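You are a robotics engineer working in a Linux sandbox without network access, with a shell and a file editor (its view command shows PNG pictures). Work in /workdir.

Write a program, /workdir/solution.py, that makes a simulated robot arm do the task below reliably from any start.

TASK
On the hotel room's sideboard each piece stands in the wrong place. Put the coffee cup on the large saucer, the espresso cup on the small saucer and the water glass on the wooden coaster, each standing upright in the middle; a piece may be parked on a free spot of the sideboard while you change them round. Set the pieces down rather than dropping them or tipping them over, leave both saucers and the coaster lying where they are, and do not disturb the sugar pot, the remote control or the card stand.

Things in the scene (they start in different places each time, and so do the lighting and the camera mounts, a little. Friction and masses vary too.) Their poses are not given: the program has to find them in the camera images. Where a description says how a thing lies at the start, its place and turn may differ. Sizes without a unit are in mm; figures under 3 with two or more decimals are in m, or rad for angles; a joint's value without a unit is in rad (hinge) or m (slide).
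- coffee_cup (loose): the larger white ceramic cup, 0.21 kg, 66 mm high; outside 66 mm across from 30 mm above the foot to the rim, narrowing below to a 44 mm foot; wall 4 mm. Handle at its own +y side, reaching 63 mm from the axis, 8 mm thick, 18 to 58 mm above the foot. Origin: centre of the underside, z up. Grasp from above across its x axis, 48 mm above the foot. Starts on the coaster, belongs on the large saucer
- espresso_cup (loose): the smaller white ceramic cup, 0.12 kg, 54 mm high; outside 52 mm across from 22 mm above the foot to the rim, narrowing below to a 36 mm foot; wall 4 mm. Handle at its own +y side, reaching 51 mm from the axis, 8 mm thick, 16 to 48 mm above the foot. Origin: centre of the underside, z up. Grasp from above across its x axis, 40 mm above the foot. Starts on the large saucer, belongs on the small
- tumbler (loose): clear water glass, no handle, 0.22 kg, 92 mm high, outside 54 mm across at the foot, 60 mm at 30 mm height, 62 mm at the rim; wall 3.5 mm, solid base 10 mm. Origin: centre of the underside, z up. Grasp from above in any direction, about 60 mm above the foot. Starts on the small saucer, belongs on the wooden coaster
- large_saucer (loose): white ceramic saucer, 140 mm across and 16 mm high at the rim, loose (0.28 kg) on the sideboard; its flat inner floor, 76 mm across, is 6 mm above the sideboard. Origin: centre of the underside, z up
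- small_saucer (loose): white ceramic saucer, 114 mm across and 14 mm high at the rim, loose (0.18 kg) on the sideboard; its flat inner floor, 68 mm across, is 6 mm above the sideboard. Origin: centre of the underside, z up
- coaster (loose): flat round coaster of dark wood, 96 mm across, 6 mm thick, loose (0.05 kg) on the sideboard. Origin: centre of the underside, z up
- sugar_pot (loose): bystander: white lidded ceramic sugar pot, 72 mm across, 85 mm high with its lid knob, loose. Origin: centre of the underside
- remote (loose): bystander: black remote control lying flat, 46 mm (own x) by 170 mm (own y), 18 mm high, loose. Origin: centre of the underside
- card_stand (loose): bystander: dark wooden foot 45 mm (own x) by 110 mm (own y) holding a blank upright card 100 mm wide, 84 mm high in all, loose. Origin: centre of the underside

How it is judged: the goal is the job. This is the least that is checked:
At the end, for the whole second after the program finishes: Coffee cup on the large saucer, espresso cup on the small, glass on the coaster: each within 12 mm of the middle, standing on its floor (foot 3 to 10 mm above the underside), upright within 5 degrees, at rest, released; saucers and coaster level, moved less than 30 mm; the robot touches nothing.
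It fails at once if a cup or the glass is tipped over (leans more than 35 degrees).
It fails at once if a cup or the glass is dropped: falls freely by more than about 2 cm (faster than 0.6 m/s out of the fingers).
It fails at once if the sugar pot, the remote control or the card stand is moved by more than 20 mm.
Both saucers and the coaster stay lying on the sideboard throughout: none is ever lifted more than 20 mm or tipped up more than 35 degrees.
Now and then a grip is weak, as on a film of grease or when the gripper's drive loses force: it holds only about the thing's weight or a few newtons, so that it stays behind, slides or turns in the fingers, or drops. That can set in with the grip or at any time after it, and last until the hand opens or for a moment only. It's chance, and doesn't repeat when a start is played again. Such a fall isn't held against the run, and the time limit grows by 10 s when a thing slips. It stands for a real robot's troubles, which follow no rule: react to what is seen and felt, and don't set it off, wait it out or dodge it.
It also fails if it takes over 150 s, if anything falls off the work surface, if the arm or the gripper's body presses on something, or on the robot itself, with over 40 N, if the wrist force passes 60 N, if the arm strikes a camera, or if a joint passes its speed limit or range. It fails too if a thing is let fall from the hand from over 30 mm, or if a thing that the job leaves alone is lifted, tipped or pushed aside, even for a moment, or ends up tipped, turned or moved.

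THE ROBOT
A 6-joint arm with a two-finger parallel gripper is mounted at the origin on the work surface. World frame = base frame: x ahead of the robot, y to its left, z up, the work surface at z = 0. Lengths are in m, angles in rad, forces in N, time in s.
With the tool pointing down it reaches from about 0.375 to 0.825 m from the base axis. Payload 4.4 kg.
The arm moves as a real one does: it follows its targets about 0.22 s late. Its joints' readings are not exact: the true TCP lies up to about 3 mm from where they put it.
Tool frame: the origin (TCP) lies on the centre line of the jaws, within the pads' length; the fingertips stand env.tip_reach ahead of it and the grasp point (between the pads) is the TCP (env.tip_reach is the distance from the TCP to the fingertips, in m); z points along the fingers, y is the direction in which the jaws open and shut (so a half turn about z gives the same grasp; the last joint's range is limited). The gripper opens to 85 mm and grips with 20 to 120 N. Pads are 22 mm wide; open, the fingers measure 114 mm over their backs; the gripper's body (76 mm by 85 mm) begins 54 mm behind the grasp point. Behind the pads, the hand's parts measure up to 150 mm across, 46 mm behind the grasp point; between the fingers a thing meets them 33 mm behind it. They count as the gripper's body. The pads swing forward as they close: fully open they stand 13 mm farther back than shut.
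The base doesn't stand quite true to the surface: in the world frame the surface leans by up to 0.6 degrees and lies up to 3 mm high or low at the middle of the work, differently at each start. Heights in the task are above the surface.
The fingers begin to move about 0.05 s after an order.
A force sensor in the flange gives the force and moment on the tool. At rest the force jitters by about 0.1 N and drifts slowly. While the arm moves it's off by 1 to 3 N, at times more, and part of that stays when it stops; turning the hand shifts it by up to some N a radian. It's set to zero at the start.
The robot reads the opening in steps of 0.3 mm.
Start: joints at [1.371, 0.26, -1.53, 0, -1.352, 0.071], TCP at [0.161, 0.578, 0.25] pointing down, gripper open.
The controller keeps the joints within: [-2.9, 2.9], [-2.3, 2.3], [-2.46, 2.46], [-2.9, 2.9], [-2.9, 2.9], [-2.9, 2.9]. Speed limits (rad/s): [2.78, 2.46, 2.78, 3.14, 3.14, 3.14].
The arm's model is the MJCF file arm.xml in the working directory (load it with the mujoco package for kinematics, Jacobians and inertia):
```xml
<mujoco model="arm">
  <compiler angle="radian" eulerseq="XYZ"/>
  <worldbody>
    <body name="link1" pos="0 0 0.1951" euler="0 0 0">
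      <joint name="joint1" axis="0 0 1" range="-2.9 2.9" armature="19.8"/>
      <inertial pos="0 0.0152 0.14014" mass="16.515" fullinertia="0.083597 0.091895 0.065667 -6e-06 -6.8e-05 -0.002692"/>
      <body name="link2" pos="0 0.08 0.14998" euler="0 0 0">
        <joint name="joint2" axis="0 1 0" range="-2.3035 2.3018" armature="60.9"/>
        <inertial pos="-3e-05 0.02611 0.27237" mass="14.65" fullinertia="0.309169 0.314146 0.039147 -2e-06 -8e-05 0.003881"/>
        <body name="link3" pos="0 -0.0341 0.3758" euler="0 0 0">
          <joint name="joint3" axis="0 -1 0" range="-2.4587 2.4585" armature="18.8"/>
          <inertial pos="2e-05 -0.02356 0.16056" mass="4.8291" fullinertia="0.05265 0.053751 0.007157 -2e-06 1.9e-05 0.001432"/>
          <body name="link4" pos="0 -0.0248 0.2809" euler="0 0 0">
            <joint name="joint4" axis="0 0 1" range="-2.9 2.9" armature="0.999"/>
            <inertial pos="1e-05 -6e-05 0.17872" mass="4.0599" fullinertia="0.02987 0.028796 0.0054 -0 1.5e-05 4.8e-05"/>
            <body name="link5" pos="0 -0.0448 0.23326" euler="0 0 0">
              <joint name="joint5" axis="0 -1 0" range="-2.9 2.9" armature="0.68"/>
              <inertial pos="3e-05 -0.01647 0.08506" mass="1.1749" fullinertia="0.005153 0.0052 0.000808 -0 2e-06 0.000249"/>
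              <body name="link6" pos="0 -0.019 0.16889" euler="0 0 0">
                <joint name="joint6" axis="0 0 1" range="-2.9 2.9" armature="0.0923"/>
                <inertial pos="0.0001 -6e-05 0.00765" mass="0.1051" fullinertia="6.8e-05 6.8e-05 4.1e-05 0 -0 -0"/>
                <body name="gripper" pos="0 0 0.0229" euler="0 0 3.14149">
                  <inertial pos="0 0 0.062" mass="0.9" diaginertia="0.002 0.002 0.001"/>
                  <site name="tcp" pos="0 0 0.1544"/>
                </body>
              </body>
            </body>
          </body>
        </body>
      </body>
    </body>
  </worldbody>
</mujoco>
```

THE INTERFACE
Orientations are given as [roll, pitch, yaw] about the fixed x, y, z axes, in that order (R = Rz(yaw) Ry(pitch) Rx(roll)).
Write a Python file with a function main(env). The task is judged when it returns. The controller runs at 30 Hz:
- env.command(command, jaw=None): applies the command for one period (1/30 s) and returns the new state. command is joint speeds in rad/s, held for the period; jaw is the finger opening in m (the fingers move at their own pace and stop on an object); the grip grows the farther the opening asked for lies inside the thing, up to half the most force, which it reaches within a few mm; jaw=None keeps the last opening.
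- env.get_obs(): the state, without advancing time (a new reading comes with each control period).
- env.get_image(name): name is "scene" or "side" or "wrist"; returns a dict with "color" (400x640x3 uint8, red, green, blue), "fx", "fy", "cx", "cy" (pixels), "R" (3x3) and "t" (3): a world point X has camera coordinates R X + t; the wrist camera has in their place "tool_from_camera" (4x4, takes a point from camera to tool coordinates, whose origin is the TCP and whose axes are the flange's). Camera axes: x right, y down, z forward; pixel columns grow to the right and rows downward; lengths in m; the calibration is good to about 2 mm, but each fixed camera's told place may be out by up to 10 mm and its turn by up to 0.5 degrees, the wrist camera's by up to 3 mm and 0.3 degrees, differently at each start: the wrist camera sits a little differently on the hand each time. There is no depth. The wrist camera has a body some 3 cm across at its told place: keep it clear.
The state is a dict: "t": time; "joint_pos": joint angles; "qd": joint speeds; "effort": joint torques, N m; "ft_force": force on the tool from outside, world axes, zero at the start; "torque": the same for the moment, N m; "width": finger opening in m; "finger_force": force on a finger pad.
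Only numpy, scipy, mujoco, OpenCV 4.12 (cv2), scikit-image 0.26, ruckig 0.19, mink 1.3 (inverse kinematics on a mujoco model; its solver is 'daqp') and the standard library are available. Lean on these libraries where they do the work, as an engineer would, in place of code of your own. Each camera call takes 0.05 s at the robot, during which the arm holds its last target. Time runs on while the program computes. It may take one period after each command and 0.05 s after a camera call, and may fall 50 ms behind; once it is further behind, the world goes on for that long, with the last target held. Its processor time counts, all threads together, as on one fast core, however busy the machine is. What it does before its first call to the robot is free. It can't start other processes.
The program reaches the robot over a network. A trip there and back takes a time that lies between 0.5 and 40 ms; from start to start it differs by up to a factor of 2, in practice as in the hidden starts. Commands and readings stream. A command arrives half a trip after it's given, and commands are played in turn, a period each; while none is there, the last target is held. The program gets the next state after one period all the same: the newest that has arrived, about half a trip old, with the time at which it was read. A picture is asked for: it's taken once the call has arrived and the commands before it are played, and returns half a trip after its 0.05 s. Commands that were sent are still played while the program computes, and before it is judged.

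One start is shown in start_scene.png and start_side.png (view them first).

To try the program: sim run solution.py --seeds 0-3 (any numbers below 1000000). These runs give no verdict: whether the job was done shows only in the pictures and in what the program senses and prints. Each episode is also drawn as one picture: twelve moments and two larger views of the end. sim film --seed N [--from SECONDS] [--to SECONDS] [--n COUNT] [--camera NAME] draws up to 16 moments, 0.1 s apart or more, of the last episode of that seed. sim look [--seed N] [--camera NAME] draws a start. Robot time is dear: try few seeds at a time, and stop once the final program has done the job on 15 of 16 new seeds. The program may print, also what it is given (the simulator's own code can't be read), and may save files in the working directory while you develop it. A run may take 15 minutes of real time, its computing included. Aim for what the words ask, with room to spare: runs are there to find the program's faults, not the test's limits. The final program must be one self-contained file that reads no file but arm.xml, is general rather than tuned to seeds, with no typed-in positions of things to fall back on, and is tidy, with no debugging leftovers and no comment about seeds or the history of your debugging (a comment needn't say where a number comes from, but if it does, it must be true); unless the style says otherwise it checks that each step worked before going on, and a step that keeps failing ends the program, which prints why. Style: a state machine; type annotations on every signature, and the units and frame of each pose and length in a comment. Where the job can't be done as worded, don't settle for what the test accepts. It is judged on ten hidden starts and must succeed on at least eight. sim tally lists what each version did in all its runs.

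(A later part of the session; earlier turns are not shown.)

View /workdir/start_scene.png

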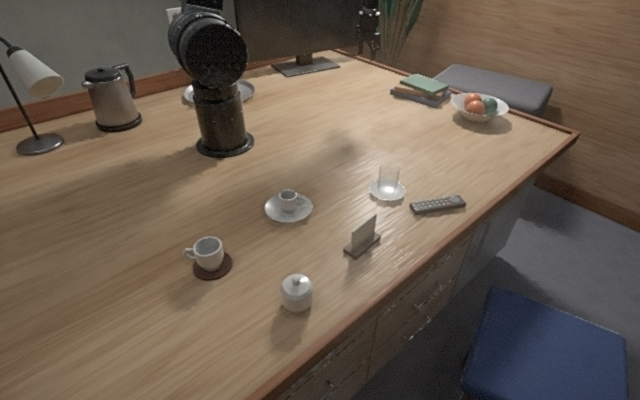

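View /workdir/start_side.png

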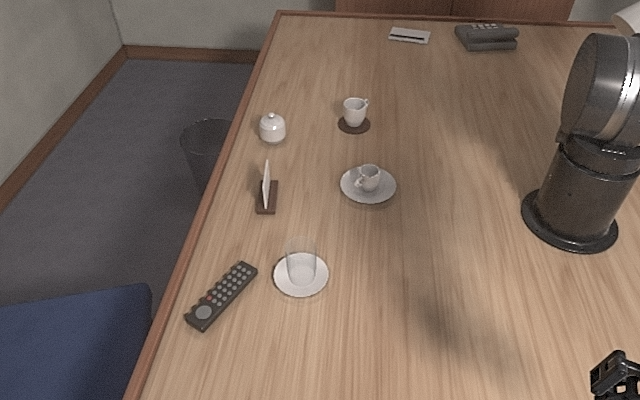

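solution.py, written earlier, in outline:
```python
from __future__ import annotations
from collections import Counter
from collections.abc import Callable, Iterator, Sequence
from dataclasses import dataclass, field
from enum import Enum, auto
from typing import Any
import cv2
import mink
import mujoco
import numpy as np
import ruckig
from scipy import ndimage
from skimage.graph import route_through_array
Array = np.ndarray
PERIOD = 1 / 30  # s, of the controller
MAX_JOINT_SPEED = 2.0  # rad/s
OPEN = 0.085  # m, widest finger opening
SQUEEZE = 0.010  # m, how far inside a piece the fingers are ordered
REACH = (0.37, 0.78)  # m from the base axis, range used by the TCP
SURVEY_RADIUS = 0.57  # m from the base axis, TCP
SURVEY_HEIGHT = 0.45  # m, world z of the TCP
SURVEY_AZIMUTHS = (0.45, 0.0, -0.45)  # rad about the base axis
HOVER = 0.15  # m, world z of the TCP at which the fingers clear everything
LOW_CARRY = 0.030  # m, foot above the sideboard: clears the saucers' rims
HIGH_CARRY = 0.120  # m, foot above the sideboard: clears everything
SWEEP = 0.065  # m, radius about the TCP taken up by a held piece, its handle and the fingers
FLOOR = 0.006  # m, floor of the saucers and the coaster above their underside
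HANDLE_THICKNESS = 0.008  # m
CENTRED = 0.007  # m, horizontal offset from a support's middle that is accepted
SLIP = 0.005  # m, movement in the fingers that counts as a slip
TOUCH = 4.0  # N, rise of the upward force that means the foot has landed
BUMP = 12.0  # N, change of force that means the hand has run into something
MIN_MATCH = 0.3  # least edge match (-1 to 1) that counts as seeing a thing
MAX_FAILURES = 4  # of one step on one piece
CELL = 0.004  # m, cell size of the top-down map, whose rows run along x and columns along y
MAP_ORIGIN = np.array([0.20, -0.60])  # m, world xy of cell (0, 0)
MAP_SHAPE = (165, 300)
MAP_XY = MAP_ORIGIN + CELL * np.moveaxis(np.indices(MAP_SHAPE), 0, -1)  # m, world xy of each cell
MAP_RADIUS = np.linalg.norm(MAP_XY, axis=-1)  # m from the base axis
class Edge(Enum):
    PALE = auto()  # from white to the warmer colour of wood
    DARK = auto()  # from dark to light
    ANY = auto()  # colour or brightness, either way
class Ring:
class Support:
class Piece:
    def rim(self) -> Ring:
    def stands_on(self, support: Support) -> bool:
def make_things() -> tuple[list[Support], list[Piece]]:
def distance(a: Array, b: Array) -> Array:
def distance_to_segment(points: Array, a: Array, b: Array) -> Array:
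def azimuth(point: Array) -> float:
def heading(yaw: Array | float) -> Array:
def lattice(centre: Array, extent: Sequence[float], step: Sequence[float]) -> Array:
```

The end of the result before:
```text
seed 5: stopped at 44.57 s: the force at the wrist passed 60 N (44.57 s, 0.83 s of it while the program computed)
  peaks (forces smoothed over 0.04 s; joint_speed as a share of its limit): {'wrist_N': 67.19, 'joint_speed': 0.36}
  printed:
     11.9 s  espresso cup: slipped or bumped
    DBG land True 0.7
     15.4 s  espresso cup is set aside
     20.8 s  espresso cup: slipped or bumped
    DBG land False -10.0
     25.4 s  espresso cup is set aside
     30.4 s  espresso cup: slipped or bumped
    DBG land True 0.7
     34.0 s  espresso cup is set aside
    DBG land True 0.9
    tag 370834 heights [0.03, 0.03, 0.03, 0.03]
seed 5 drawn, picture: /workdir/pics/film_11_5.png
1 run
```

```bash
cd /workdir; cat > dev/a.py <<'E'
import pickle,sys,numpy as np,cv2
sys.path.insert(0,'.')
import mujoco
np.set_printoptions(precision=1,suppress=True,linewidth=200)
m=mujoco.MjModel.from_xml_path('arm.xml'); d=mujoco.MjData(m)
def fk(q):
    d.qpos[:]=q; mujoco.mj_kinematics(m,d); T=np.eye(4); T[:3,:3]=d.site_xmat[0].reshape(3,3); T[:3,3]=d.site_xpos[0]; return T
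def load(t): return pickle.load(open(f'data/r{t}.pkl','rb'))
def trace(D,a,b,k=1):
    for st,o,tg,j in D['log'][::k]:
        if a<=o['t']<=b: print('%.2f'%o['t'],st,'tg',tg[:3]*1000,'p',fk(o['joint_pos'])[:3,3]*1000,'F',o['ft_force'],'w %.1f j %.1f ff %.1f'%(o['width']*1000,j*1000,o['finger_force']))
def sheet(D,idx,name='m.png',cols=4,sc=.7):
    L=[]
    for i in idx:
        im=D['ims'][i]; c=im['color'][...,::-1].copy(); cv2.putText(c,'%d %s %.1f'%(i,im['st'],im['obs']['t']),(5,25),0,.8,(0,255,255),2); L.append(cv2.resize(c,None,fx=sc,fy=sc,interpolation=cv2.INTER_AREA))
    while len(L)%cols: L.append(L[0]*0)
    cv2.imwrite(name,np.vstack([np.hstack(L[i:i+cols]) for i in range(0,len(L),cols)]))
E
python - <<'E'
import sys; sys.path.insert(0,'dev')
from a import *
D=load(370834)
print([(n,round(t,1)) for n,t,_ in D['ev']])
for f in D['feet']: print('%.2f'%f[0],f[1],f[3]*1000,'%.2f'%f[4],f[5])
trace(D,10.2,14,2); print(); trace(D,43.8,45)
sheet(D,[f[5] for f in D['feet']][:16])
E
```

View /workdir/m.png

```text
[('survey', 0.1), ('choose', 5.1), ('inspect', 5.1), ('grasp', 8.1), ('lift', 11.4), ('rescue', 11.9), ('set_down', 12.8), ('release', 13.6), ('verify', 15.4), ('choose', 15.4), ('inspect', 15.4), ('grasp', 16.7), ('lift', 20.0), ('rescue', 20.8), ('set_down', 21.4), ('release', 23.5), ('verify', 25.3), ('choose', 25.4), ('inspect', 25.4), ('grasp', 26.6), ('lift', 29.9), ('rescue', 30.4), ('set_down', 31.3), ('release', 32.2), ('verify', 34.0), ('choose', 34.0), ('inspect', 34.0), ('grasp', 35.3), ('lift', 38.6), ('carry', 39.8), ('align', 42.0)]
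11.44 grasp [-1. -0. 36.] 0.50 5
11.66 lift [-1. -0. 36.] 0.49 6
20.04 grasp [-1. -0. 34.] 0.51 9
20.26 lift [-1. -0. 34.] 0.51 10
20.48 lift [-1. -0. 34.] 0.51 11
20.69 lift [ 4.  1. 36.] 0.46 12
29.95 grasp [-1. -0. 34.] 0.51 15
30.17 lift [-2. -0. 36.] 0.51 16
38.58 grasp [-1. -0. 34.] 0.49 19
38.80 lift [-1. -0. 34.] 0.51 20
39.02 lift [-1. -0. 34.] 0.50 21
39.24 lift [-1. -0. 36.] 0.49 22
39.46 lift [-1. -0. 36.] 0.50 23
39.81 lift [-1. -0. 36.] 0.51 24
40.02 carry [-1. -0. 36.] 0.51 25
40.24 carry [-1. -0. 36.] 0.51 26
40.46 carry [-1. -0. 36.] 0.50 27
40.67 carry [-1. -0. 36.] 0.50 28
40.89 carry [-1. -0. 36.] 0.50 29
41.11 carry [-1. -0. 36.] 0.50 30
41.33 carry [-1. -0. 36.] 0.51 31
41.55 carry [-1. -0. 36.] 0.51 32
42.03 align [-1. -0. 36.] 0.52 33
10.24 grasp tg [550.5 309.   70. ] p [550.  308.7  89.9] F [ 2.2 -1.4 -0.4] w 85.1 j 85.0 ff 0.0
10.31 grasp tg [550.5 309.   62. ] p [550.5 309.1  82.8] F [ 2.8 -0.7  0.6] w 85.1 j 85.0 ff 0.0
10.38 grasp tg [550.5 309.   54.2] p [551.  309.4  75.8] F [ 2.6 -1.1  0.4] w 85.1 j 85.0 ff 0.0
10.44 grasp tg [550.5 309.   47.8] p [551.3 309.6  68.6] F [2.3 0.1 0.8] w 85.1 j 85.0 ff 0.0
10.51 grasp tg [550.5 309.   43.5] p [551.2 309.5  61.2] F [ 2.5 -0.5  0.3] w 85.1 j 85.0 ff 0.0
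10.57 grasp tg [550.5 309.   41.4] p [550.8 309.2  54.1] F [ 3.  -1.2 -0.3] w 85.1 j 85.0 ff 0.0
10.64 grasp tg [550.5 309.   41. ] p [550.2 308.9  48.2] F [ 2.7 -0.4 -0.3] w 85.1 j 85.0 ff 0.0
10.71 grasp tg [550.5 309.   41. ] p [549.8 308.6  44. ] F [ 2.7 -0.8  0.2] w 85.1 j 85.0 ff 0.0
10.78 grasp tg [550.5 309.   41. ] p [549.8 308.6  41.9] F [ 2.6 -1.2  0.3] w 85.1 j 85.0 ff 0.0
10.84 grasp tg [550.5 309.   41. ] p [550.3 308.9  41.5] F [ 2.5 -0.7  0.8] w 85.1 j 85.0 ff 0.0
10.91 grasp tg [550.5 309.   41. ] p [550.6 309.1  41.5] F [ 2.1 -1.   0.7] w 85.1 j 85.0 ff 0.0
10.97 grasp tg [550.5 309.   41. ] p [550.8 309.2  41.5] F [ 2.8 -0.6  0.3] w 83.8 j 42.0 ff 0.0
11.04 grasp tg [550.5 309.   41. ] p [550.9 309.3  41.5] F [ 2.7 -0.8  1. ] w 75.0 j 42.0 ff 0.0
11.11 grasp tg [550.5 309.   41. ] p [551.  309.4  41.5] F [ 2.6 -0.9  0.5] w 65.7 j 42.0 ff 0.0
11.18 grasp tg [550.5 309.   41. ] p [551.  309.4  41.5] F [ 2.6 -1.   0.4] w 56.3 j 42.0 ff 0.0
11.24 grasp tg [550.5 309.   41. ] p [551.2 309.4  41.7] F [ 2.8  4.3 35.4] w 49.9 j 42.0 ff 64.7
11.31 grasp tg [550.5 309.   41. ] p [551.3 309.4  41.7] F [-0.3  2.6 26.5] w 49.9 j 42.0 ff 63.7
11.38 grasp tg [550.5 309.   41. ] p [551.3 309.5  41.7] F [-0.2  2.8 26.5] w 49.9 j 42.0 ff 63.7
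11.44 grasp tg [550.5 309.   41. ] p [551.3 309.4  41.7] F [-0.   2.8 26.5] w 49.9 j 42.0 ff 63.7
11.56 lift tg [550.5 309.   41. ] p [551.3 309.4  41.7] F [-0.2  2.8 26.5] w 49.9 j 42.0 ff 63.7
11.62 lift tg [550.5 309.   41.6] p [551.3 309.4  41.7] F [-0.2  2.6 26.3] w 49.9 j 42.0 ff 63.7
11.74 lift tg [550.5 309.   43.6] p [551.3 309.5  41.7] F [-0.1  2.9 26.3] w 49.9 j 42.0 ff 63.7
11.81 lift tg [550.5 309.   47. ] p [551.3 309.4  41.7] F [-0.3  2.5 26.1] w 49.9 j 42.0 ff 63.7
11.88 lift tg [550.5 309.   51.6] p [551.3 309.4  41.8] F [ 2.8 -1.6 -0.7] w 49.9 j 42.0 ff 62.1
11.94 rescue tg [551.3 309.4  41.8] p [551.5 309.6  42.7] F [ 3.4 -0.4 -1.7] w 49.9 j 42.0 ff 62.2
12.01 rescue tg [551.3 309.4  41.8] p [551.3 309.4  43.8] F [ 3.  -0.5 -0.8] w 49.9 j 42.0 ff 62.2
12.07 rescue tg [551.3 309.4  41.8] p [551.3 309.4  44. ] F [ 3.  -0.8 -1.5] w 49.9 j 42.0 ff 62.2
12.14 rescue tg [551.3 309.4  41.8] p [551.3 309.4  44. ] F [ 2.8 -0.9 -1.1] w 49.9 j 42.0 ff 62.2
12.21 rescue tg [551.3 309.4  41.8] p [551.3 309.5  44. ] F [ 3.2 -1.1 -1.4] w 49.9 j 42.0 ff 62.2
12.28 rescue tg [551.3 309.4  41.8] p [551.3 309.4  44. ] F [ 3.1 -1.  -1.1] w 49.9 j 42.0 ff 62.2
12.34 rescue tg [551.3 309.4  41.8] p [551.3 309.4  44. ] F [ 3.2 -1.  -1.5] w 49.9 j 42.0 ff 62.2
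12.41 rescue tg [551.3 309.4  41.8] p [551.3 309.4  44. ] F [ 3.  -1.1 -1.3] w 49.9 j 42.0 ff 62.2
12.47 rescue tg [551.3 309.4  41.8] p [551.3 309.4  43.9] F [ 3.1 -0.6 -1.1] w 49.9 j 42.0 ff 62.2
12.54 rescue tg [551.3 309.4  41.8] p [551.1 309.3  43.4] F [ 2.9 -1.  -1.5] w 49.9 j 42.0 ff 62.2
12.61 rescue tg [551.3 309.4  41.8] p [550.8 309.1  42.7] F [ 2.6 -0.8 -0.9] w 49.9 j 42.0 ff 62.2
12.68 rescue tg [551.3 309.4  41.8] p [550.5 308.9  42. ] F [ 2.9 -1.2 -1. ] w 49.9 j 42.0 ff 62.2
12.74 rescue tg [551.3 309.4  41.8] p [550.5 308.9  41.7] F [-0.9 -1.4 28.8] w 49.9 j 42.0 ff 64.8
12.81 set_down tg [551.3 309.4  41.8] p [550.6 309.   41.8] F [ 0.2 -2.6 11.9] w 49.9 j 42.0 ff 63.5
12.88 set_down tg [551.3 309.4  41.8] p [550.6 309.   41.8] F [ 0.3 -2.4 11.1] w 49.9 j 42.0 ff 63.5
12.94 set_down tg [551.3 309.4  41.8] p [550.6 309.   41.8] F [ 0.3 -2.6 11.1] w 49.9 j 42.0 ff 63.5
13.01 set_down tg [551.3 309.4  41.8] p [550.6 309.   41.8] F [ 0.3 -2.7 11.1] w 49.9 j 42.0 ff 63.5
13.07 set_down tg [551.3 309.4  41.6] p [550.6 309.   41.8] F [ 0.4 -2.4 11.5] w 49.9 j 42.0 ff 63.5
13.14 set_down tg [551.3 309.4  41.1] p [550.6 309.   41.8] F [ 0.7 -2.9 11.4] w 49.9 j 42.0 ff 63.5
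13.21 set_down tg [551.3 309.4  40.3] p [550.6 309.   41.8] F [ 0.4 -2.6 11. ] w 49.9 j 42.0 ff 63.5
13.28 set_down tg [551.3 309.4  39.3] p [550.6 309.   41.8] F [ 0.2 -2.8 13.8] w 49.9 j 42.0 ff 63.4
13.34 set_down tg [551.3 309.4  38.3] p [550.6 309.   41.7] F [-2.3 -2.8 38.7] w 49.9 j 42.0 ff 65.8
13.41 set_down tg [550.6 309.   41.7] p [550.7 309.   41.7] F [-5.5 -5.6 37.3] w 49.9 j 42.0 ff 66.2
13.47 set_down tg [550.6 309.   41.7] p [550.7 309.   41.7] F [-4.1 -5.2 34.6] w 49.9 j 42.0 ff 65.9
13.54 set_down tg [550.6 309.   41.7] p [550.7 309.   41.7] F [-4.4 -5.2 34.3] w 49.9 j 42.0 ff 65.9
13.61 set_down tg [550.6 309.   41.7] p [550.7 309.   41.7] F [-4.2 -5.3 34.3] w 49.9 j 42.0 ff 65.9
13.68 release tg [550.6 309.   41.7] p [550.6 309.   41.5] F [ 1.7 -1.6  0.3] w 51.3 j 85.0 ff 0.0
13.74 release tg [550.6 309.   41.7] p [550.7 308.9  41.5] F [ 2.5 -1.6 -0.3] w 60.6 j 85.0 ff 0.0
13.81 release tg [550.6 309.   41.7] p [550.9 308.7  41.5] F [ 3.4 -1.   0.1] w 70.0 j 85.0 ff 0.0
13.88 release tg [550.6 309.   41.7] p [550.9 308.6  41.5] F [ 2.9 -1.2 -0.1] w 79.1 j 85.0 ff 0.0
13.94 release tg [550.6 309.   41.7] p [550.9 308.6  41.5] F [ 2.9 -1.   0.1] w 84.8 j 85.0 ff 0.0

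43.82 set_down tg [412. 248.  43.] p [412.5 248.2  46.1] F [ 2.2 -0.7 -0.9] w 49.9 j 42.0 ff 68.3
43.85 set_down tg [412.  248.   42.5] p [412.5 248.2  45.6] F [ 2.8 -1.2 -0.9] w 49.9 j 42.0 ff 68.3
43.88 set_down tg [412. 248.  42.] p [412.5 248.2  45.1] F [ 2.5 -1.1 -0.9] w 49.9 j 42.0 ff 68.3
43.92 set_down tg [412.  248.   41.5] p [412.5 248.2  44.6] F [ 2.4 -1.1 -0.6] w 49.9 j 42.0 ff 68.3
43.95 set_down tg [412. 248.  41.] p [412.5 248.2  44.1] F [ 2.5 -1.  -0.9] w 49.9 j 42.0 ff 68.3
43.98 set_down tg [412.  248.   40.5] p [412.5 248.2  43.6] F [ 2.9 -1.1 -0.6] w 49.9 j 42.0 ff 68.3
44.02 set_down tg [412. 248.  40.] p [412.5 248.2  43.1] F [ 2.5 -1.1 -1. ] w 49.9 j 42.0 ff 68.3
44.05 set_down tg [412.  248.   39.5] p [412.5 248.2  42.7] F [ 2.2 -1.  -0.4] w 49.9 j 42.0 ff 68.3
44.08 set_down tg [412. 248.  39.] p [412.5 248.2  42.2] F [ 2.5 -1.3 -1.1] w 49.9 j 42.0 ff 68.3
44.12 set_down tg [412.  248.   38.5] p [412.6 248.2  41.7] F [ 2.5 -1.1 -0.9] w 49.9 j 42.0 ff 68.3
44.15 set_down tg [412. 248.  38.] p [412.6 248.2  41.2] F [ 3.1 -1.4 -0.7] w 49.9 j 42.0 ff 68.3
44.18 set_down tg [412.  248.   37.5] p [412.6 248.2  40.7] F [ 2.6 -1.6 -0.8] w 49.9 j 42.0 ff 68.3
44.22 set_down tg [412. 248.  37.] p [412.6 248.2  40.2] F [ 3.  -1.7 -0.9] w 49.9 j 42.0 ff 68.3
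44.25 set_down tg [412.  248.   36.5] p [412.6 248.2  39.7] F [ 2.7 -1.2 -1. ] w 49.9 j 42.0 ff 68.3
44.28 set_down tg [412. 248.  36.] p [412.6 248.2  39.2] F [ 3.1 -1.5 -0.5] w 49.9 j 42.0 ff 68.3
44.32 set_down tg [412.  248.   35.5] p [412.6 248.2  38.7] F [ 2.9 -1.5 -0.3] w 49.9 j 42.0 ff 68.3
44.35 set_down tg [412. 248.  35.] p [412.5 248.2  38.2] F [ 2.5 -1.3 -0.5] w 49.9 j 42.0 ff 68.3
44.38 set_down tg [412.  248.   34.5] p [412.6 248.2  37.7] F [ 2.8 -1.2 -0.8] w 49.9 j 42.0 ff 68.3
44.42 set_down tg [412. 248.  34.] p [412.5 248.2  37.2] F [ 2.5 -1.8 -0.9] w 49.9 j 42.0 ff 68.3
44.45 set_down tg [412.  248.   33.5] p [412.5 248.2  36.7] F [ 2.3 -1.  -1.2] w 49.9 j 42.0 ff 68.3
44.48 set_down tg [412. 248.  33.] p [412.5 248.2  36.2] F [ 2.2 -1.2 -0.4] w 49.9 j 42.0 ff 68.3
44.52 set_down tg [412.  248.   32.5] p [412.6 248.2  35.9] F [-0.3 -6.6 45.7] w 49.9 j 42.0 ff 73.5
44.55 set_down tg [412. 248.  32.] p [412.7 248.2  35.8] F [-2.4 -6.7 86.5] w 49.9 j 42.0 ff 78.0
```

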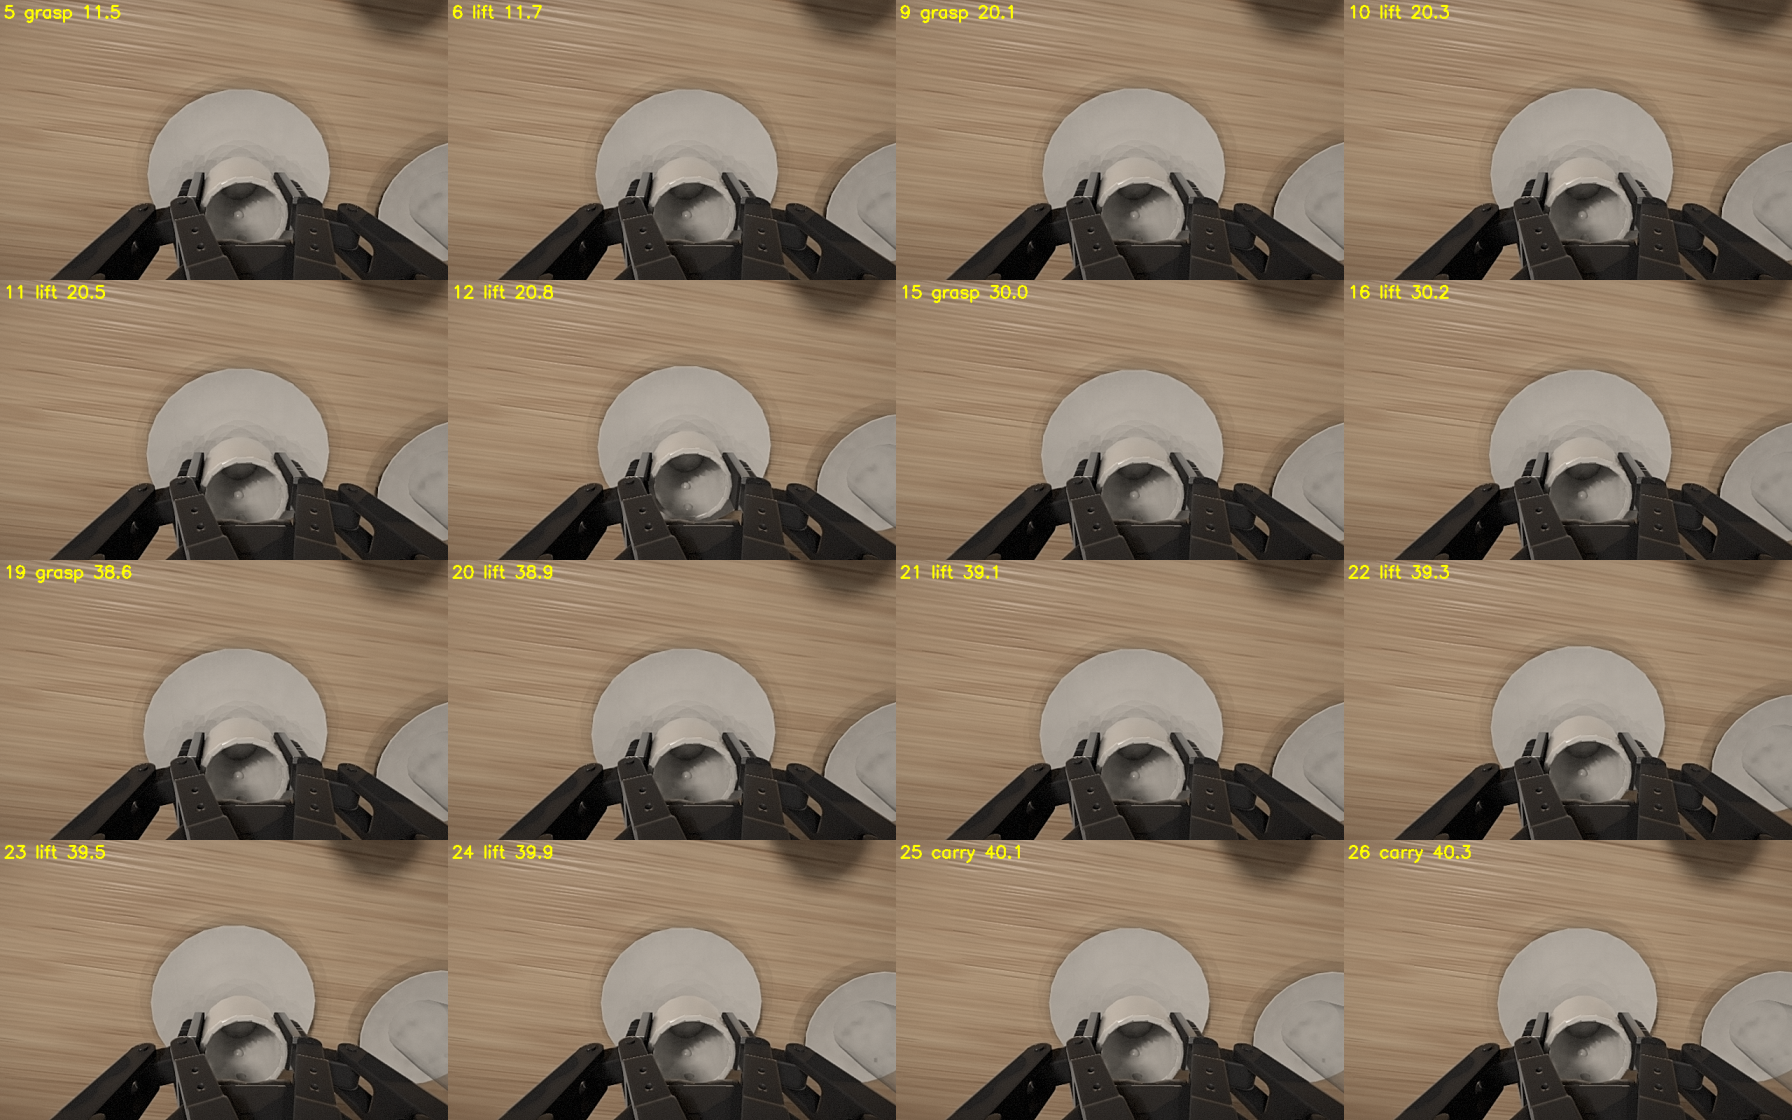

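```bash
cd /workdir; cat solution.py > dev/exp.py; cat >> dev/exp.py <<'E'

def main(env):
    np.set_printoptions(precision=1,suppress=True)
    j=Job(env); a=j.arm; j.survey()
    for pc in j.pieces[1:]:
        j.piece=pc; j.destination=pc.position.copy(); j.plan_route=lambda:None; j.inspect()
        yaw=azimuth(pc.position)
        if pc.handle_yaw is not None: yaw+=(pc.handle_yaw-yaw+np.pi/2)%np.pi-np.pi/2
        a.travel(np.array([*pc.position[:2],HOVER,yaw])); z=pc.position[2]+pc.grasp_height
        a.follow(a.vertical(z,.12)); a.settle(); D=2*pc.rim.radius
        a.set_jaw(D+.003)
        def p(t): print(t,'j %.1f w %.1f ff %.1f z %.2f tz %.2f'%(a.jaw*1e3,a.state['width']*1e3,a.state['finger_force'],(a.pose()[2]-z)*1e3,(a.target[2]-z)*1e3),a.force())
        while a.state['finger_force']<15 and a.jaw>D-.008:
            a.jaw-=.0003; a.hold(.1); p('c')
        a.hold(.2); p('held'); j0=a.jaw
        a.follow(a.vertical(z+.004,.03)); a.hold(.6); p('up')
        if pc is j.pieces[1]:
            for k in range(8): a.jaw-=.0005; a.hold(.1); p('sq')
            while a.jaw<j0-1e-5: a.jaw+=.0005; a.hold(.1); p('un')
        rest=a.hold(.2)[2]
        a.follow(a.vertical(z-.004,.004),lambda:(a.force()[2]-rest>2 and p('d')) or a.force()[2]-rest>3)
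        for k in range(10): a.step(a.target); p('h')
        j.withdraw()
E
sim run dev/exp.py --seeds 5
```

```text
seed 5: ran (32.37 s, 0.8 s of it while the program computed)
  peaks (forces smoothed over 0.04 s; joint_speed as a share of its limit): {'wrist_N': 36.56, 'joint_speed': 0.56}
  printed:
    c j 68.7 w 68.7 ff 0.0 z 0.70 tz -0.00 [ 1.6 -0.1  0.2]
    c j 68.4 w 68.3 ff 0.3 z 0.71 tz -0.00 [1.4 0.4 0.9]
    c j 68.1 w 68.0 ff 0.2 z 0.71 tz -0.00 [1.4 0.1 0.9]
    c j 67.8 w 67.7 ff 0.0 z 0.55 tz -0.00 [ 1.1 -0.3  0.2]
    c j 67.5 w 67.7 ff 0.0 z 0.12 tz -0.00 [ 1.  -0.5  0. ]
    c j 67.2 w 67.3 ff 0.0 z 0.02 tz -0.00 [ 1.4 -0.2  0.1]
    c j 66.9 w 67.0 ff 0.1 z 0.03 tz -0.00 [1.4 0.1 0.8]
    c j 66.6 w 66.7 ff 0.3 z 0.02 tz -0.00 [1.2 0.2 1.1]
    c j 66.3 w 66.3 ff 0.3 z 0.02 tz -0.00 [1.  0.3 1.1]
    c j 66.0 w 66.0 ff 0.3 z 0.03 tz -0.00 [1.  0.2 0.8]
    c j 65.7 w 65.7 ff 0.3 z 0.02 tz -0.00 [1.2 0.4 1. ]
    c j 65.4 w 65.3 ff 0.3 z 0.02 tz -0.00 [1.1 0.3 0.8]
    c j 65.1 w 65.0 ff 0.3 z 0.02 tz -0.00 [1.  0.2 1.4]
    c j 64.8 w 64.7 ff 0.3 z 0.02 tz -0.00 [1.3 0.2 1.2]
    c j 64.5 w 64.7 ff 0.6 z 0.03 tz -0.00 [0.7 0.1 1.4]
    c j 64.2 w 64.3 ff 6.6 z 0.06 tz -0.00 [0.4 0.8 8.5]
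    c j 63.9 w 64.3 ff 14.4 z 0.10 tz -0.00 [-1.1  2.5 16.4]
    c j 63.6 w 64.0 ff 23.4 z 0.12 tz -0.00 [-3.   4.2 24.5]
    held j 63.6 w 64.0 ff 23.4 z 0.12 tz -0.00 [-3.1  3.9 24.7]
    up j 63.6 w 64.0 ff 25.6 z 3.66 tz 4.00 [ 1.8 -0.1 -2. ]
    sq j 63.1 w 64.0 ff 43.3 z 3.66 tz 4.00 [ 1.6 -0.3 -2. ]
    sq j 62.6 w 63.6 ff 61.1 z 3.66 tz 4.00 [ 1.7  0.1 -2.3]
    sq j 62.1 w 63.6 ff 66.8 z 3.70 tz 4.00 [ 1.5 -0.2 -1.7]
    sq j 61.6 w 63.6 ff 66.8 z 3.73 tz 4.00 [ 1.3 -0.1 -1.9]
    sq j 61.1 w 63.6 ff 45.1 z 3.71 tz 4.00 [ 1.4 -0.5 -1.7]
    sq j 60.6 w 63.6 ff 44.7 z 3.72 tz 4.00 [ 1.4 -0.3 -1.6]
    sq j 60.1 w 63.6 ff 44.7 z 3.74 tz 4.00 [ 1.2 -0.5 -2. ]
    sq j 59.6 w 63.6 ff 44.7 z 4.32 tz 4.00 [ 0.9 -0.4 -1.4]
    un j 60.1 w 63.6 ff 44.7 z 4.77 tz 4.00 [ 1.4  0.  -2.1]
    un j 60.6 w 63.6 ff 44.7 z 4.81 tz 4.00 [ 1.7 -0.1 -2.2]
    un j 61.1 w 63.6 ff 44.7 z 4.81 tz 4.00 [ 1.6 -0.  -2.2]
    un j 61.6 w 63.6 ff 44.7 z 4.81 tz 4.00 [ 1.5 -0.3 -1.9]
    un j 62.1 w 63.6 ff 44.7 z 4.81 tz 4.00 [ 1.6 -0.1 -2.1]
    un j 62.6 w 63.6 ff 44.7 z 4.81 tz 4.00 [ 1.7 -0.3 -2.1]
    un j 63.1 w 63.6 ff 44.7 z 4.81 tz 4.00 [ 1.7  0.  -1.9]
    un j 63.6 w 63.6 ff 44.7 z 4.80 tz 4.00 [ 1.7 -0.4 -2.2]
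    d j 63.6 w 63.6 ff 45.1 z 0.62 tz -1.20 [0.6 0.2 0.7]
    d j 63.6 w 63.6 ff 45.6 z 0.59 tz -1.33 [0.6 0.4 4.4]
    h j 63.6 w 63.6 ff 45.8 z 0.59 tz 0.59 [-0.2  1.   5.6]
    h j 63.6 w 63.6 ff 45.8 z 0.60 tz 0.59 [-0.2  0.8  5.8]
    h j 63.6 w 63.6 ff 45.8 z 0.59 tz 0.59 [-0.1  0.6  5.3]
    h j 63.6 w 63.6 ff 45.8 z 0.59 tz 0.59 [-0.   0.6  5.3]
    h j 63.6 w 63.6 ff 45.8 z 0.59 tz 0.59 [0.7 0.5 5.3]
    h j 63.6 w 63.6 ff 45.8 z 0.58 tz 0.59 [0.4 0.5 5.2]
    h j 63.6 w 63.6 ff 45.8 z 0.59 tz 0.59 [0.7 0.9 5.3]
    h j 63.6 w 63.6 ff 45.8 z 0.59 tz 0.59 [0.7 0.7 5.5]
    h j 63.6 w 63.6 ff 45.8 z 0.59 tz 0.59 [0.5 0.8 5.4]
    h j 63.6 w 63.6 ff 45.8 z 0.59 tz 0.59 [0.8 0.4 5.7]
    c j 64.7 w 64.7 ff 0.0 z 1.08 tz -0.00 [ 2.4 -1.1  0.1]
    c j 64.4 w 64.3 ff 0.0 z 1.08 tz -0.00 [ 2.3 -1.4  0.2]
    c j 64.1 w 64.0 ff 0.0 z 0.76 tz -0.00 [ 2.6 -1.2  0.3]
    c j 63.8 w 63.6 ff 0.0 z 0.33 tz -0.00 [ 2.2 -1.   0.2]
    c j 63.5 w 63.6 ff 0.0 z 0.12 tz -0.00 [ 2.7 -1.2  0.3]
    c j 63.2 w 63.3 ff 0.2 z 0.12 tz -0.00 [ 2.6 -0.8  0.4]
    c j 62.9 w 63.0 ff 0.1 z 0.12 tz -0.00 [ 2.5 -0.8  0.4]
    c j 62.6 w 62.6 ff 0.2 z 0.12 tz -0.00 [ 2.7 -0.7  0.4]
    c j 62.3 w 62.3 ff 0.2 z 0.11 tz -0.00 [ 2.3 -0.8  0.9]
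    c j 62.0 w 62.0 ff 2.2 z 0.13 tz -0.00 [ 2.4 -0.3  4.2]
    c j 61.7 w 62.0 ff 6.1 z 0.16 tz -0.00 [1.2 0.1 9.4]
    c j 61.4 w 61.6 ff 11.4 z 0.19 tz -0.00 [ 0.9  0.6 15.1]
    c j 61.1 w 61.6 ff 17.6 z 0.22 tz -0.00 [-0.3  0.7 20.7]
    held j 61.1 w 61.6 ff 17.6 z 0.23 tz -0.00 [-0.3  0.8 20.5]
    up j 61.1 w 61.6 ff 17.6 z 0.22 tz 4.00 [-0.2  1.2 20.6]
    d j 61.1 w 61.6 ff 17.4 z 0.20 tz -2.40 [-1.9 -2.9 22.8]
    d j 61.1 w 61.6 ff 17.6 z 0.16 tz -2.53 [-2.3 -2.4 29.5]
    h j 61.1 w 61.6 ff 17.8 z -0.00 tz 0.16 [-2.3 -2.1 36.9]
    h j 61.1 w 61.6 ff 17.7 z -0.04 tz 0.16 [-2.3 -3.1 36.7]
    h j 61.1 w 61.6 ff 17.7 z -0.05 tz 0.16 [-2.1 -2.1 35.4]
    h j 61.1 w 61.6 ff 17.7 z -0.07 tz 0.16 [-1.9 -1.7 35.7]
    h j 61.1 w 61.6 ff 17.7 z -0.06 tz 0.16 [-1.8 -1.7 35.8]
    h j 61.1 w 61.6 ff 17.7 z -0.06 tz 0.16 [-2.  -1.7 35.7]
    h j 61.1 w 61.6 ff 17.7 z -0.06 tz 0.16 [-2.  -2.2 35.7]
    h j 61.1 w 61.6 ff 17.7 z -0.06 tz 0.16 [-1.8 -1.6 35.7]
    h j 61.1 w 61.6 ff 17.7 z -0.06 tz 0.16 [-1.9 -1.8 35.6]
    h j 61.1 w 61.6 ff 17.7 z -0.06 tz 0.16 [-1.7 -1.8 35.3]
seed 5 drawn, picture: /workdir/pics/film_12_5.png
1 run
```

```bash
cd /workdir; cat > dev/o1.py <<'E'
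import sys; sys.path[:0]=['.','dev']
from solution import *
import solution as S, pickle, time
np.set_printoptions(precision=1,suppress=True,linewidth=200)
class FA:
    def __init__(s,ims): s.ims=list(ims); s.env=s; s.state={'t':0}; s.last=ims[0]
    def travel(s,p): pass
    def look(s,blur=.8): im=s.ims.pop(0); return View(im,im['T'],blur)
    def get_image(s,n): return s.last
def job(ims):
    A=S.Arm; S.Arm=lambda e:FA(ims); j=Job(None); S.Arm=A; return j
if __name__=='__main__':
  out=[]
  for s in range(5,10):
    D=pickle.load(open(f'data/c{s}.pkl','rb')); j=job(D['w']); t=time.time(); j.survey(); t=time.time()-t
    for k,p in zip('LCS',j.pieces):
        v=View(D[k][0],D[k][0]['T'],.8); g=p.start.position
        a=locate([v],[p.start.rim],g,.012,.008); b=locate([v],p.rings,g+[0,0,FLOOR],.012,.008)
        print(s,k,g*1e3,'close',(a-g)*1e3,'piece',(b-g)*1e3-[0,0,6],'%.2f'%t)
    im=cv2.cvtColor(np.clip(j.bystander_gap*2000,0,255).astype(np.uint8),cv2.COLOR_GRAY2BGR); im[j.bystander_gap==0]=(0,0,160)
    px=lambda p:tuple(np.rint((p[:2]-MAP_ORIGIN)/CELL).astype(int)[::-1].tolist())
    for q in j.supports: cv2.circle(im,px(q.position),int(q.rim.radius/CELL),(255,0,0),1)
    for n in range(4):
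        j.choose(); j.plan_route()
        cv2.polylines(im,[np.array([px(p) for p in j.route])],False,[(0,160,0),(0,120,255),(255,0,255),(200,200,0)][n],1); j.piece.position=j.destination
        print('  ',j.piece.name,j.carry_height)
    out.append(im)
  out.append(im*0)
  cv2.imwrite('m.png',cv2.resize(np.vstack([np.hstack(out[i:i+2]) for i in (0,2,4)]),None,fx=2.4,fy=2.4))
E
python dev/o1.py
```

View /workdir/m.png

```text
5 L [551.  306.5  -1. ] close [-0.5  2.5  2. ] piece [-0.5  2.  -3. ] 0.97
5 C [ 469.5 -296.    -5. ] close [0. 0. 7.] piece [-1.  1.  0.] 0.97
5 S [551.5 133.5  -1. ] close [1.  2.5 0. ] piece [ 2.5  1.5 -1. ] 0.97
   espresso cup 0.03
   coffee cup 0.12
   glass 0.03
   espresso cup 0.03
6 L [470.  173.5   7. ] close [ 1.   1.5 -2. ] piece [ 2.   3.5 -5. ] 0.84
6 C [ 644.5 -192.5    5. ] close [-0.5 -0.5 -1. ] piece [ 1.5  1.  -1. ] 0.84
6 S [441. -71.   8.] close [ 0.  1. -3.] piece [ 0.5  2.  -5. ] 0.84
   espresso cup 0.03
   coffee cup 0.03
   glass 0.03
   espresso cup 0.03
7 L [657.5 242.    7. ] close [ 2.   2.5 -2. ] piece [ 3.5  2.  -5. ] 0.83
7 C [451.  48.   5.] close [1.  1.5 0. ] piece [-1.  2. -4.] 0.83
7 S [ 395.5 -262.     5. ] close [ 0.5  1.5 -6. ] piece [-0.5  0.  -8. ] 0.83
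   espresso cup 0.03
   coffee cup 0.03
   glass 0.03
   espresso cup 0.03
8 L [449.5  78.5   3. ] close [ 0.   2.5 -2. ] piece [ 0.5  3.  -6. ] 0.81
8 C [ 572.  -346.5    5. ] close [ 0.5  0.5 -8. ] piece [4. 4. 7.] 0.81
8 S [476. 291.   1.] close [-0.5  2.5  0. ] piece [-1.  2. -2.] 0.81
   espresso cup 0.03
   coffee cup 0.03
   glass 0.12
   espresso cup 0.03
9 L [527.5 312.   -3. ] close [0.5 1.5 2. ] piece [ 2.   1.5 -2. ] 0.81
9 C [540.5 -99.5   0. ] close [-1.   1.5  4. ] piece [-0.5  1.5  0. ] 0.81
9 S [ 583.5 -288.5    4. ] close [-0.5  2.  -3. ] piece [ 0.5  5.  -4. ] 0.81
   espresso cup 0.03
   coffee cup 0.03
   glass 0.03
   espresso cup 0.03
```

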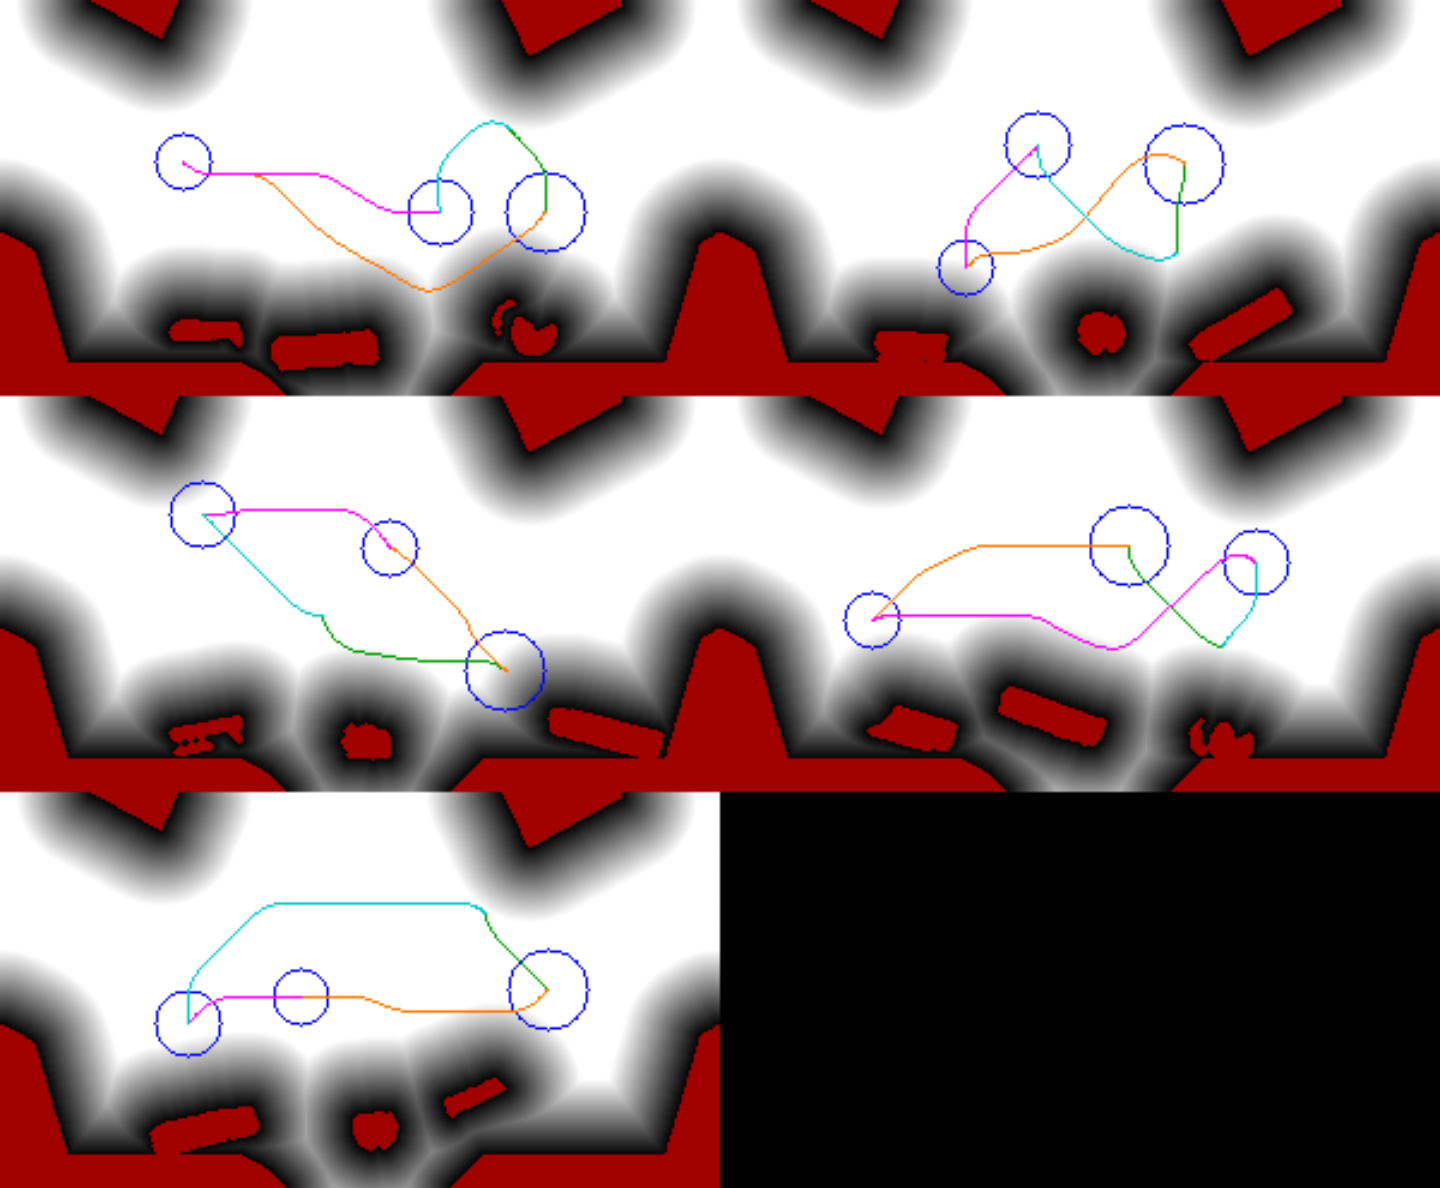

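```bash
cd /workdir; cat > dev/o2.py <<'E'
import sys; sys.path[:0]=['.','dev']
from o1 import *
rng=np.random.default_rng(0)
A,Dk,P=Edge.ANY,Edge.DARK,Edge.PALE
var={'L':{'aa':[Ring(.026,.054,A),Ring(.022,.054,A)],'ad':[Ring(.026,.054,A),Ring(.022,.054,Dk)],'d':[Ring(.022,.054,Dk)]},
'C':{'aa':[Ring(.033,.066,A),Ring(.029,.066,A)],'ad':[Ring(.033,.066,A),Ring(.029,.066,Dk)],'pd':[Ring(.033,.066,P),Ring(.029,.066,Dk)],'d':[Ring(.029,.066,Dk)]},
'S':{'aa':[Ring(.031,.092,A),Ring(.027,0,A)]}}
sup={'L':Ring(.07,.016,P),'S':Ring(.057,.014,P),'C':Ring(.048,.006,Dk)}
for k in 'LCS':
  for s in range(5,10):
    D=pickle.load(open(f'data/c{s}.pkl','rb'))
    for i in (0,1):
      v=View(D[k][i],D[k][i]['T'],.8); g=locate([v],[sup[k]],D['r'][k],.012,.008)
      if k=='C': g[2]={5:-5,6:4,7:2,8:1,9:0}[s]*1e-3
      print(k,s,i,end=' ')
      for n,r in var[k].items():
        R=np.array([locate([v],r,g+[0,0,FLOOR]+rng.uniform(-.005,.005,3),.012,.008)-g-[0,0,FLOOR] for _ in range(8)])*1e3
        print(n,np.median(R,0),'ptp',np.ptp(R,axis=0),'%.2f'%best_match([v],r,(np.median(R,0)/1e3+g+[0,0,FLOOR])[None],96)[1],end=' | ')
      print()
E
python dev/o2.py
```

```text
L 5 0 aa [-0.3 -0.2 -4.8] ptp [0.4 0.9 3.2] 0.63 | ad [-0.1 -0.4 -4.7] ptp [0.4 0.5 2.3] 0.65 | d [-0.5 -0.1 -0.4] ptp [0.5 0.2 1.2] 0.77 | 
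L 5 1 aa [-1.2 -1.1 -3.9] ptp [0.4 0.6 1.7] 0.64 | ad [-1.1 -1.  -3.7] ptp [0.4 0.6 2. ] 0.65 | d [-0.9 -0.6 -1.7] ptp [0.5 0.9 2.1] 0.77 | 
L 6 0 aa [ 1.   1.8 -3.9] ptp [0.4 0.6 3. ] 0.63 | ad [ 1.   1.6 -4. ] ptp [0.4 0.5 2. ] 0.66 | d [0.8 1.9 0.9] ptp [0.2 0.5 1.9] 0.75 | 
L 6 1 aa [ 0.6  0.7 -4.8] ptp [0.4 0.7 1.9] 0.65 | ad [ 0.4  0.7 -4.9] ptp [0.5 0.7 2.1] 0.66 | d [ 1.1  1.6 -0.8] ptp [0.3 0.8 2.7] 0.79 | 
L 7 0 aa [ 1.3 -0.7 -2.9] ptp [0.4 0.3 2. ] 0.62 | ad [ 1.4 -0.7 -3.2] ptp [0.3 0.4 1.7] 0.64 | d [ 0.9 -0.5 -0.4] ptp [0.4 0.2 1.3] 0.77 | 
L 7 1 aa [ 0.5 -1.  -3.2] ptp [0.6 1.1 3.2] 0.64 | ad [ 0.4 -1.3 -3.5] ptp [0.6 0.8 2.5] 0.65 | d [ 0.2 -1.2 -2.4] ptp [0.2 0.7 1.7] 0.79 | 
L 8 0 aa [ 0.7  0.7 -3.9] ptp [0.4 0.5 1.2] 0.60 | ad [ 0.6  0.7 -4. ] ptp [0.4 0.5 1.6] 0.63 | d [ 0.7  0.9 -0.1] ptp [ 0.6  2.3 10.9] 0.75 | 
L 8 1 aa [-0.4 -0.3 -4.4] ptp [0.9 1.  2.5] 0.63 | ad [-0.4 -0.3 -4.6] ptp [0.8 0.9 1.8] 0.63 | d [ 0.2  0.2 -1.7] ptp [0.7 0.7 2. ] 0.76 | 
L 9 0 aa [ 1.6  0.2 -3.7] ptp [0.6 0.5 3.1] 0.60 | ad [ 1.6  0.2 -4.8] ptp [0.7 0.5 2.5] 0.62 | d [1.5 0.4 0.6] ptp [0.5 0.5 1.4] 0.76 | 
L 9 1 aa [ 0.7 -1.3 -5.2] ptp [0.3 1.2 3. ] 0.57 | ad [ 0.8 -1.6 -5.3] ptp [0.5 0.7 2.3] 0.59 | d [ 1.1 -0.5 -2.1] ptp [0.6 0.7 2. ] 0.75 | 
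C 5 0 aa [-0.8  0.9  0.1] ptp [0.4 0.4 1.2] 0.78 | ad [-0.9  0.9  0. ] ptp [0.4 0.5 1.2] 0.79 | pd [-1.   1.1  0.6] ptp [0.4 0.4 2. ] 0.79 | d [-0.8  1.2  0.8] ptp [0.3 0.3 1.5] 0.68 | 
C 5 1 aa [-2.4 -0.8  0.2] ptp [0.5 0.4 0.9] 0.76 | ad [-2.5 -1.  -0.2] ptp [0.4 0.4 1.7] 0.77 | pd [-2.3 -0.9  0.1] ptp [0.6 0.4 1.7] 0.75 | d [-2.3 -0.7  0.4] ptp [0.5 0.6 1.8] 0.73 | 
C 6 0 aa [2.2 1.4 0.1] ptp [0.4 0.3 1.2] 0.76 | ad [ 2.1  1.3 -0.3] ptp [0.4 0.4 1. ] 0.77 | pd [2.3 1.3 0.1] ptp [0.4 0.4 1.3] 0.76 | d [2.1 1.4 0.9] ptp [0.4 0.5 1.4] 0.66 | 
C 6 1 aa [ 1.8 -0.3 -0.2] ptp [0.5 0.4 1.4] 0.75 | ad [ 1.8 -0.1  0.4] ptp [0.8 0.3 1.6] 0.77 | pd [2.1 0.1 1.3] ptp [0.6 0.3 1.4] 0.76 | d [2.  0.1 1. ] ptp [0.7 0.4 2.1] 0.74 | 
C 7 0 aa [-2.1  0.5 -1.2] ptp [0.3 0.4 1.5] 0.76 | ad [-2.1  0.3 -1.4] ptp [0.4 0.3 1.3] 0.79 | pd [-2.   0.4 -0.8] ptp [0.3 0.5 0.3] 0.79 | d [-2.   0.6 -0.2] ptp [0.5 0.5 2. ] 0.71 | 
C 7 1 aa [-2.4 -1.2 -0.6] ptp [0.4 0.5 1.1] 0.75 | ad [-2.6 -1.3 -1.2] ptp [0.8 0.6 2. ] 0.76 | pd [-2.3 -1.2 -0.5] ptp [0.6 0.7 1.8] 0.75 | d [-2.5 -1.2 -0.5] ptp [0.5 0.7 1.8] 0.74 | 
C 8 0 aa [1.7 2.  0.8] ptp [ 3.6  1.7 10.2] 0.77 | ad [ 1.9  1.9 -0.1] ptp [0.3 0.4 0.9] 0.79 | pd [1.7 1.9 1.1] ptp [0.4 0.5 1.7] 0.78 | d [1.9 2.  1.1] ptp [0.4 0.6 2.5] 0.68 | 
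C 8 1 aa [ 2.   1.6 -0.3] ptp [0.7 0.5 2.3] 0.76 | ad [ 1.9  1.6 -0.6] ptp [0.5 0.4 1.3] 0.78 | pd [2.2 1.8 0.3] ptp [0.6 0.4 1.6] 0.77 | d [2.2 1.8 0.8] ptp [0.7 0.6 1.8] 0.74 | 
C 9 0 aa [0.6 0.2 0.3] ptp [0.4 0.3 1.7] 0.76 | ad [ 0.7  0.  -0. ] ptp [0.3 0.5 1.2] 0.77 | pd [0.6 0.1 0.8] ptp [0.5 0.4 0.9] 0.77 | d [0.7 0.2 1.1] ptp [0.5 0.3 1.4] 0.68 | 
C 9 1 aa [-0.1 -1.7 -0. ] ptp [0.5 0.4 1.1] 0.76 | ad [-0.  -1.7 -0. ] ptp [0.6 0.3 1. ] 0.77 | pd [ 0.1 -1.6  0.6] ptp [0.4 0.6 1. ] 0.75 | d [-0.  -1.6  0.1] ptp [0.8 0.5 2.2] 0.72 | 
S 5 0 aa [ 1.7 -0.9 -1.3] ptp [0.3 0.4 1.1] 0.57 | 
S 5 1 aa [ 1.9 -0.6 -1.4] ptp [0.2 0.2 1.2] 0.52 | 
S 6 0 aa [ 0.8  1.2 -1.6] ptp [0.5 0.4 0.9] 0.57 | 
S 6 1 aa [-0.1  1.1 -1.9] ptp [0.3 0.5 1.5] 0.56 | 
S 7 0 aa [-1.  -1.3 -1.7] ptp [0.4 0.3 0.8] 0.57 | 
S 7 1 aa [-1.7 -0.8 -2. ] ptp [0.7 0.3 1.9] 0.57 | 
S 8 0 aa [-0.5 -0.7 -1.8] ptp [0.4 0.5 1. ] 0.60 | 
S 8 1 aa [-1.5 -1.8 -3.5] ptp [0.5 0.5 1.1] 0.54 | 
S 9 0 aa [ 1.   3.2 -1. ] ptp [0.4 0.4 1. ] 0.50 | 
S 9 1 aa [ 0.4  3.  -2.6] ptp [0.5 0.3 1.7] 0.51 |
```

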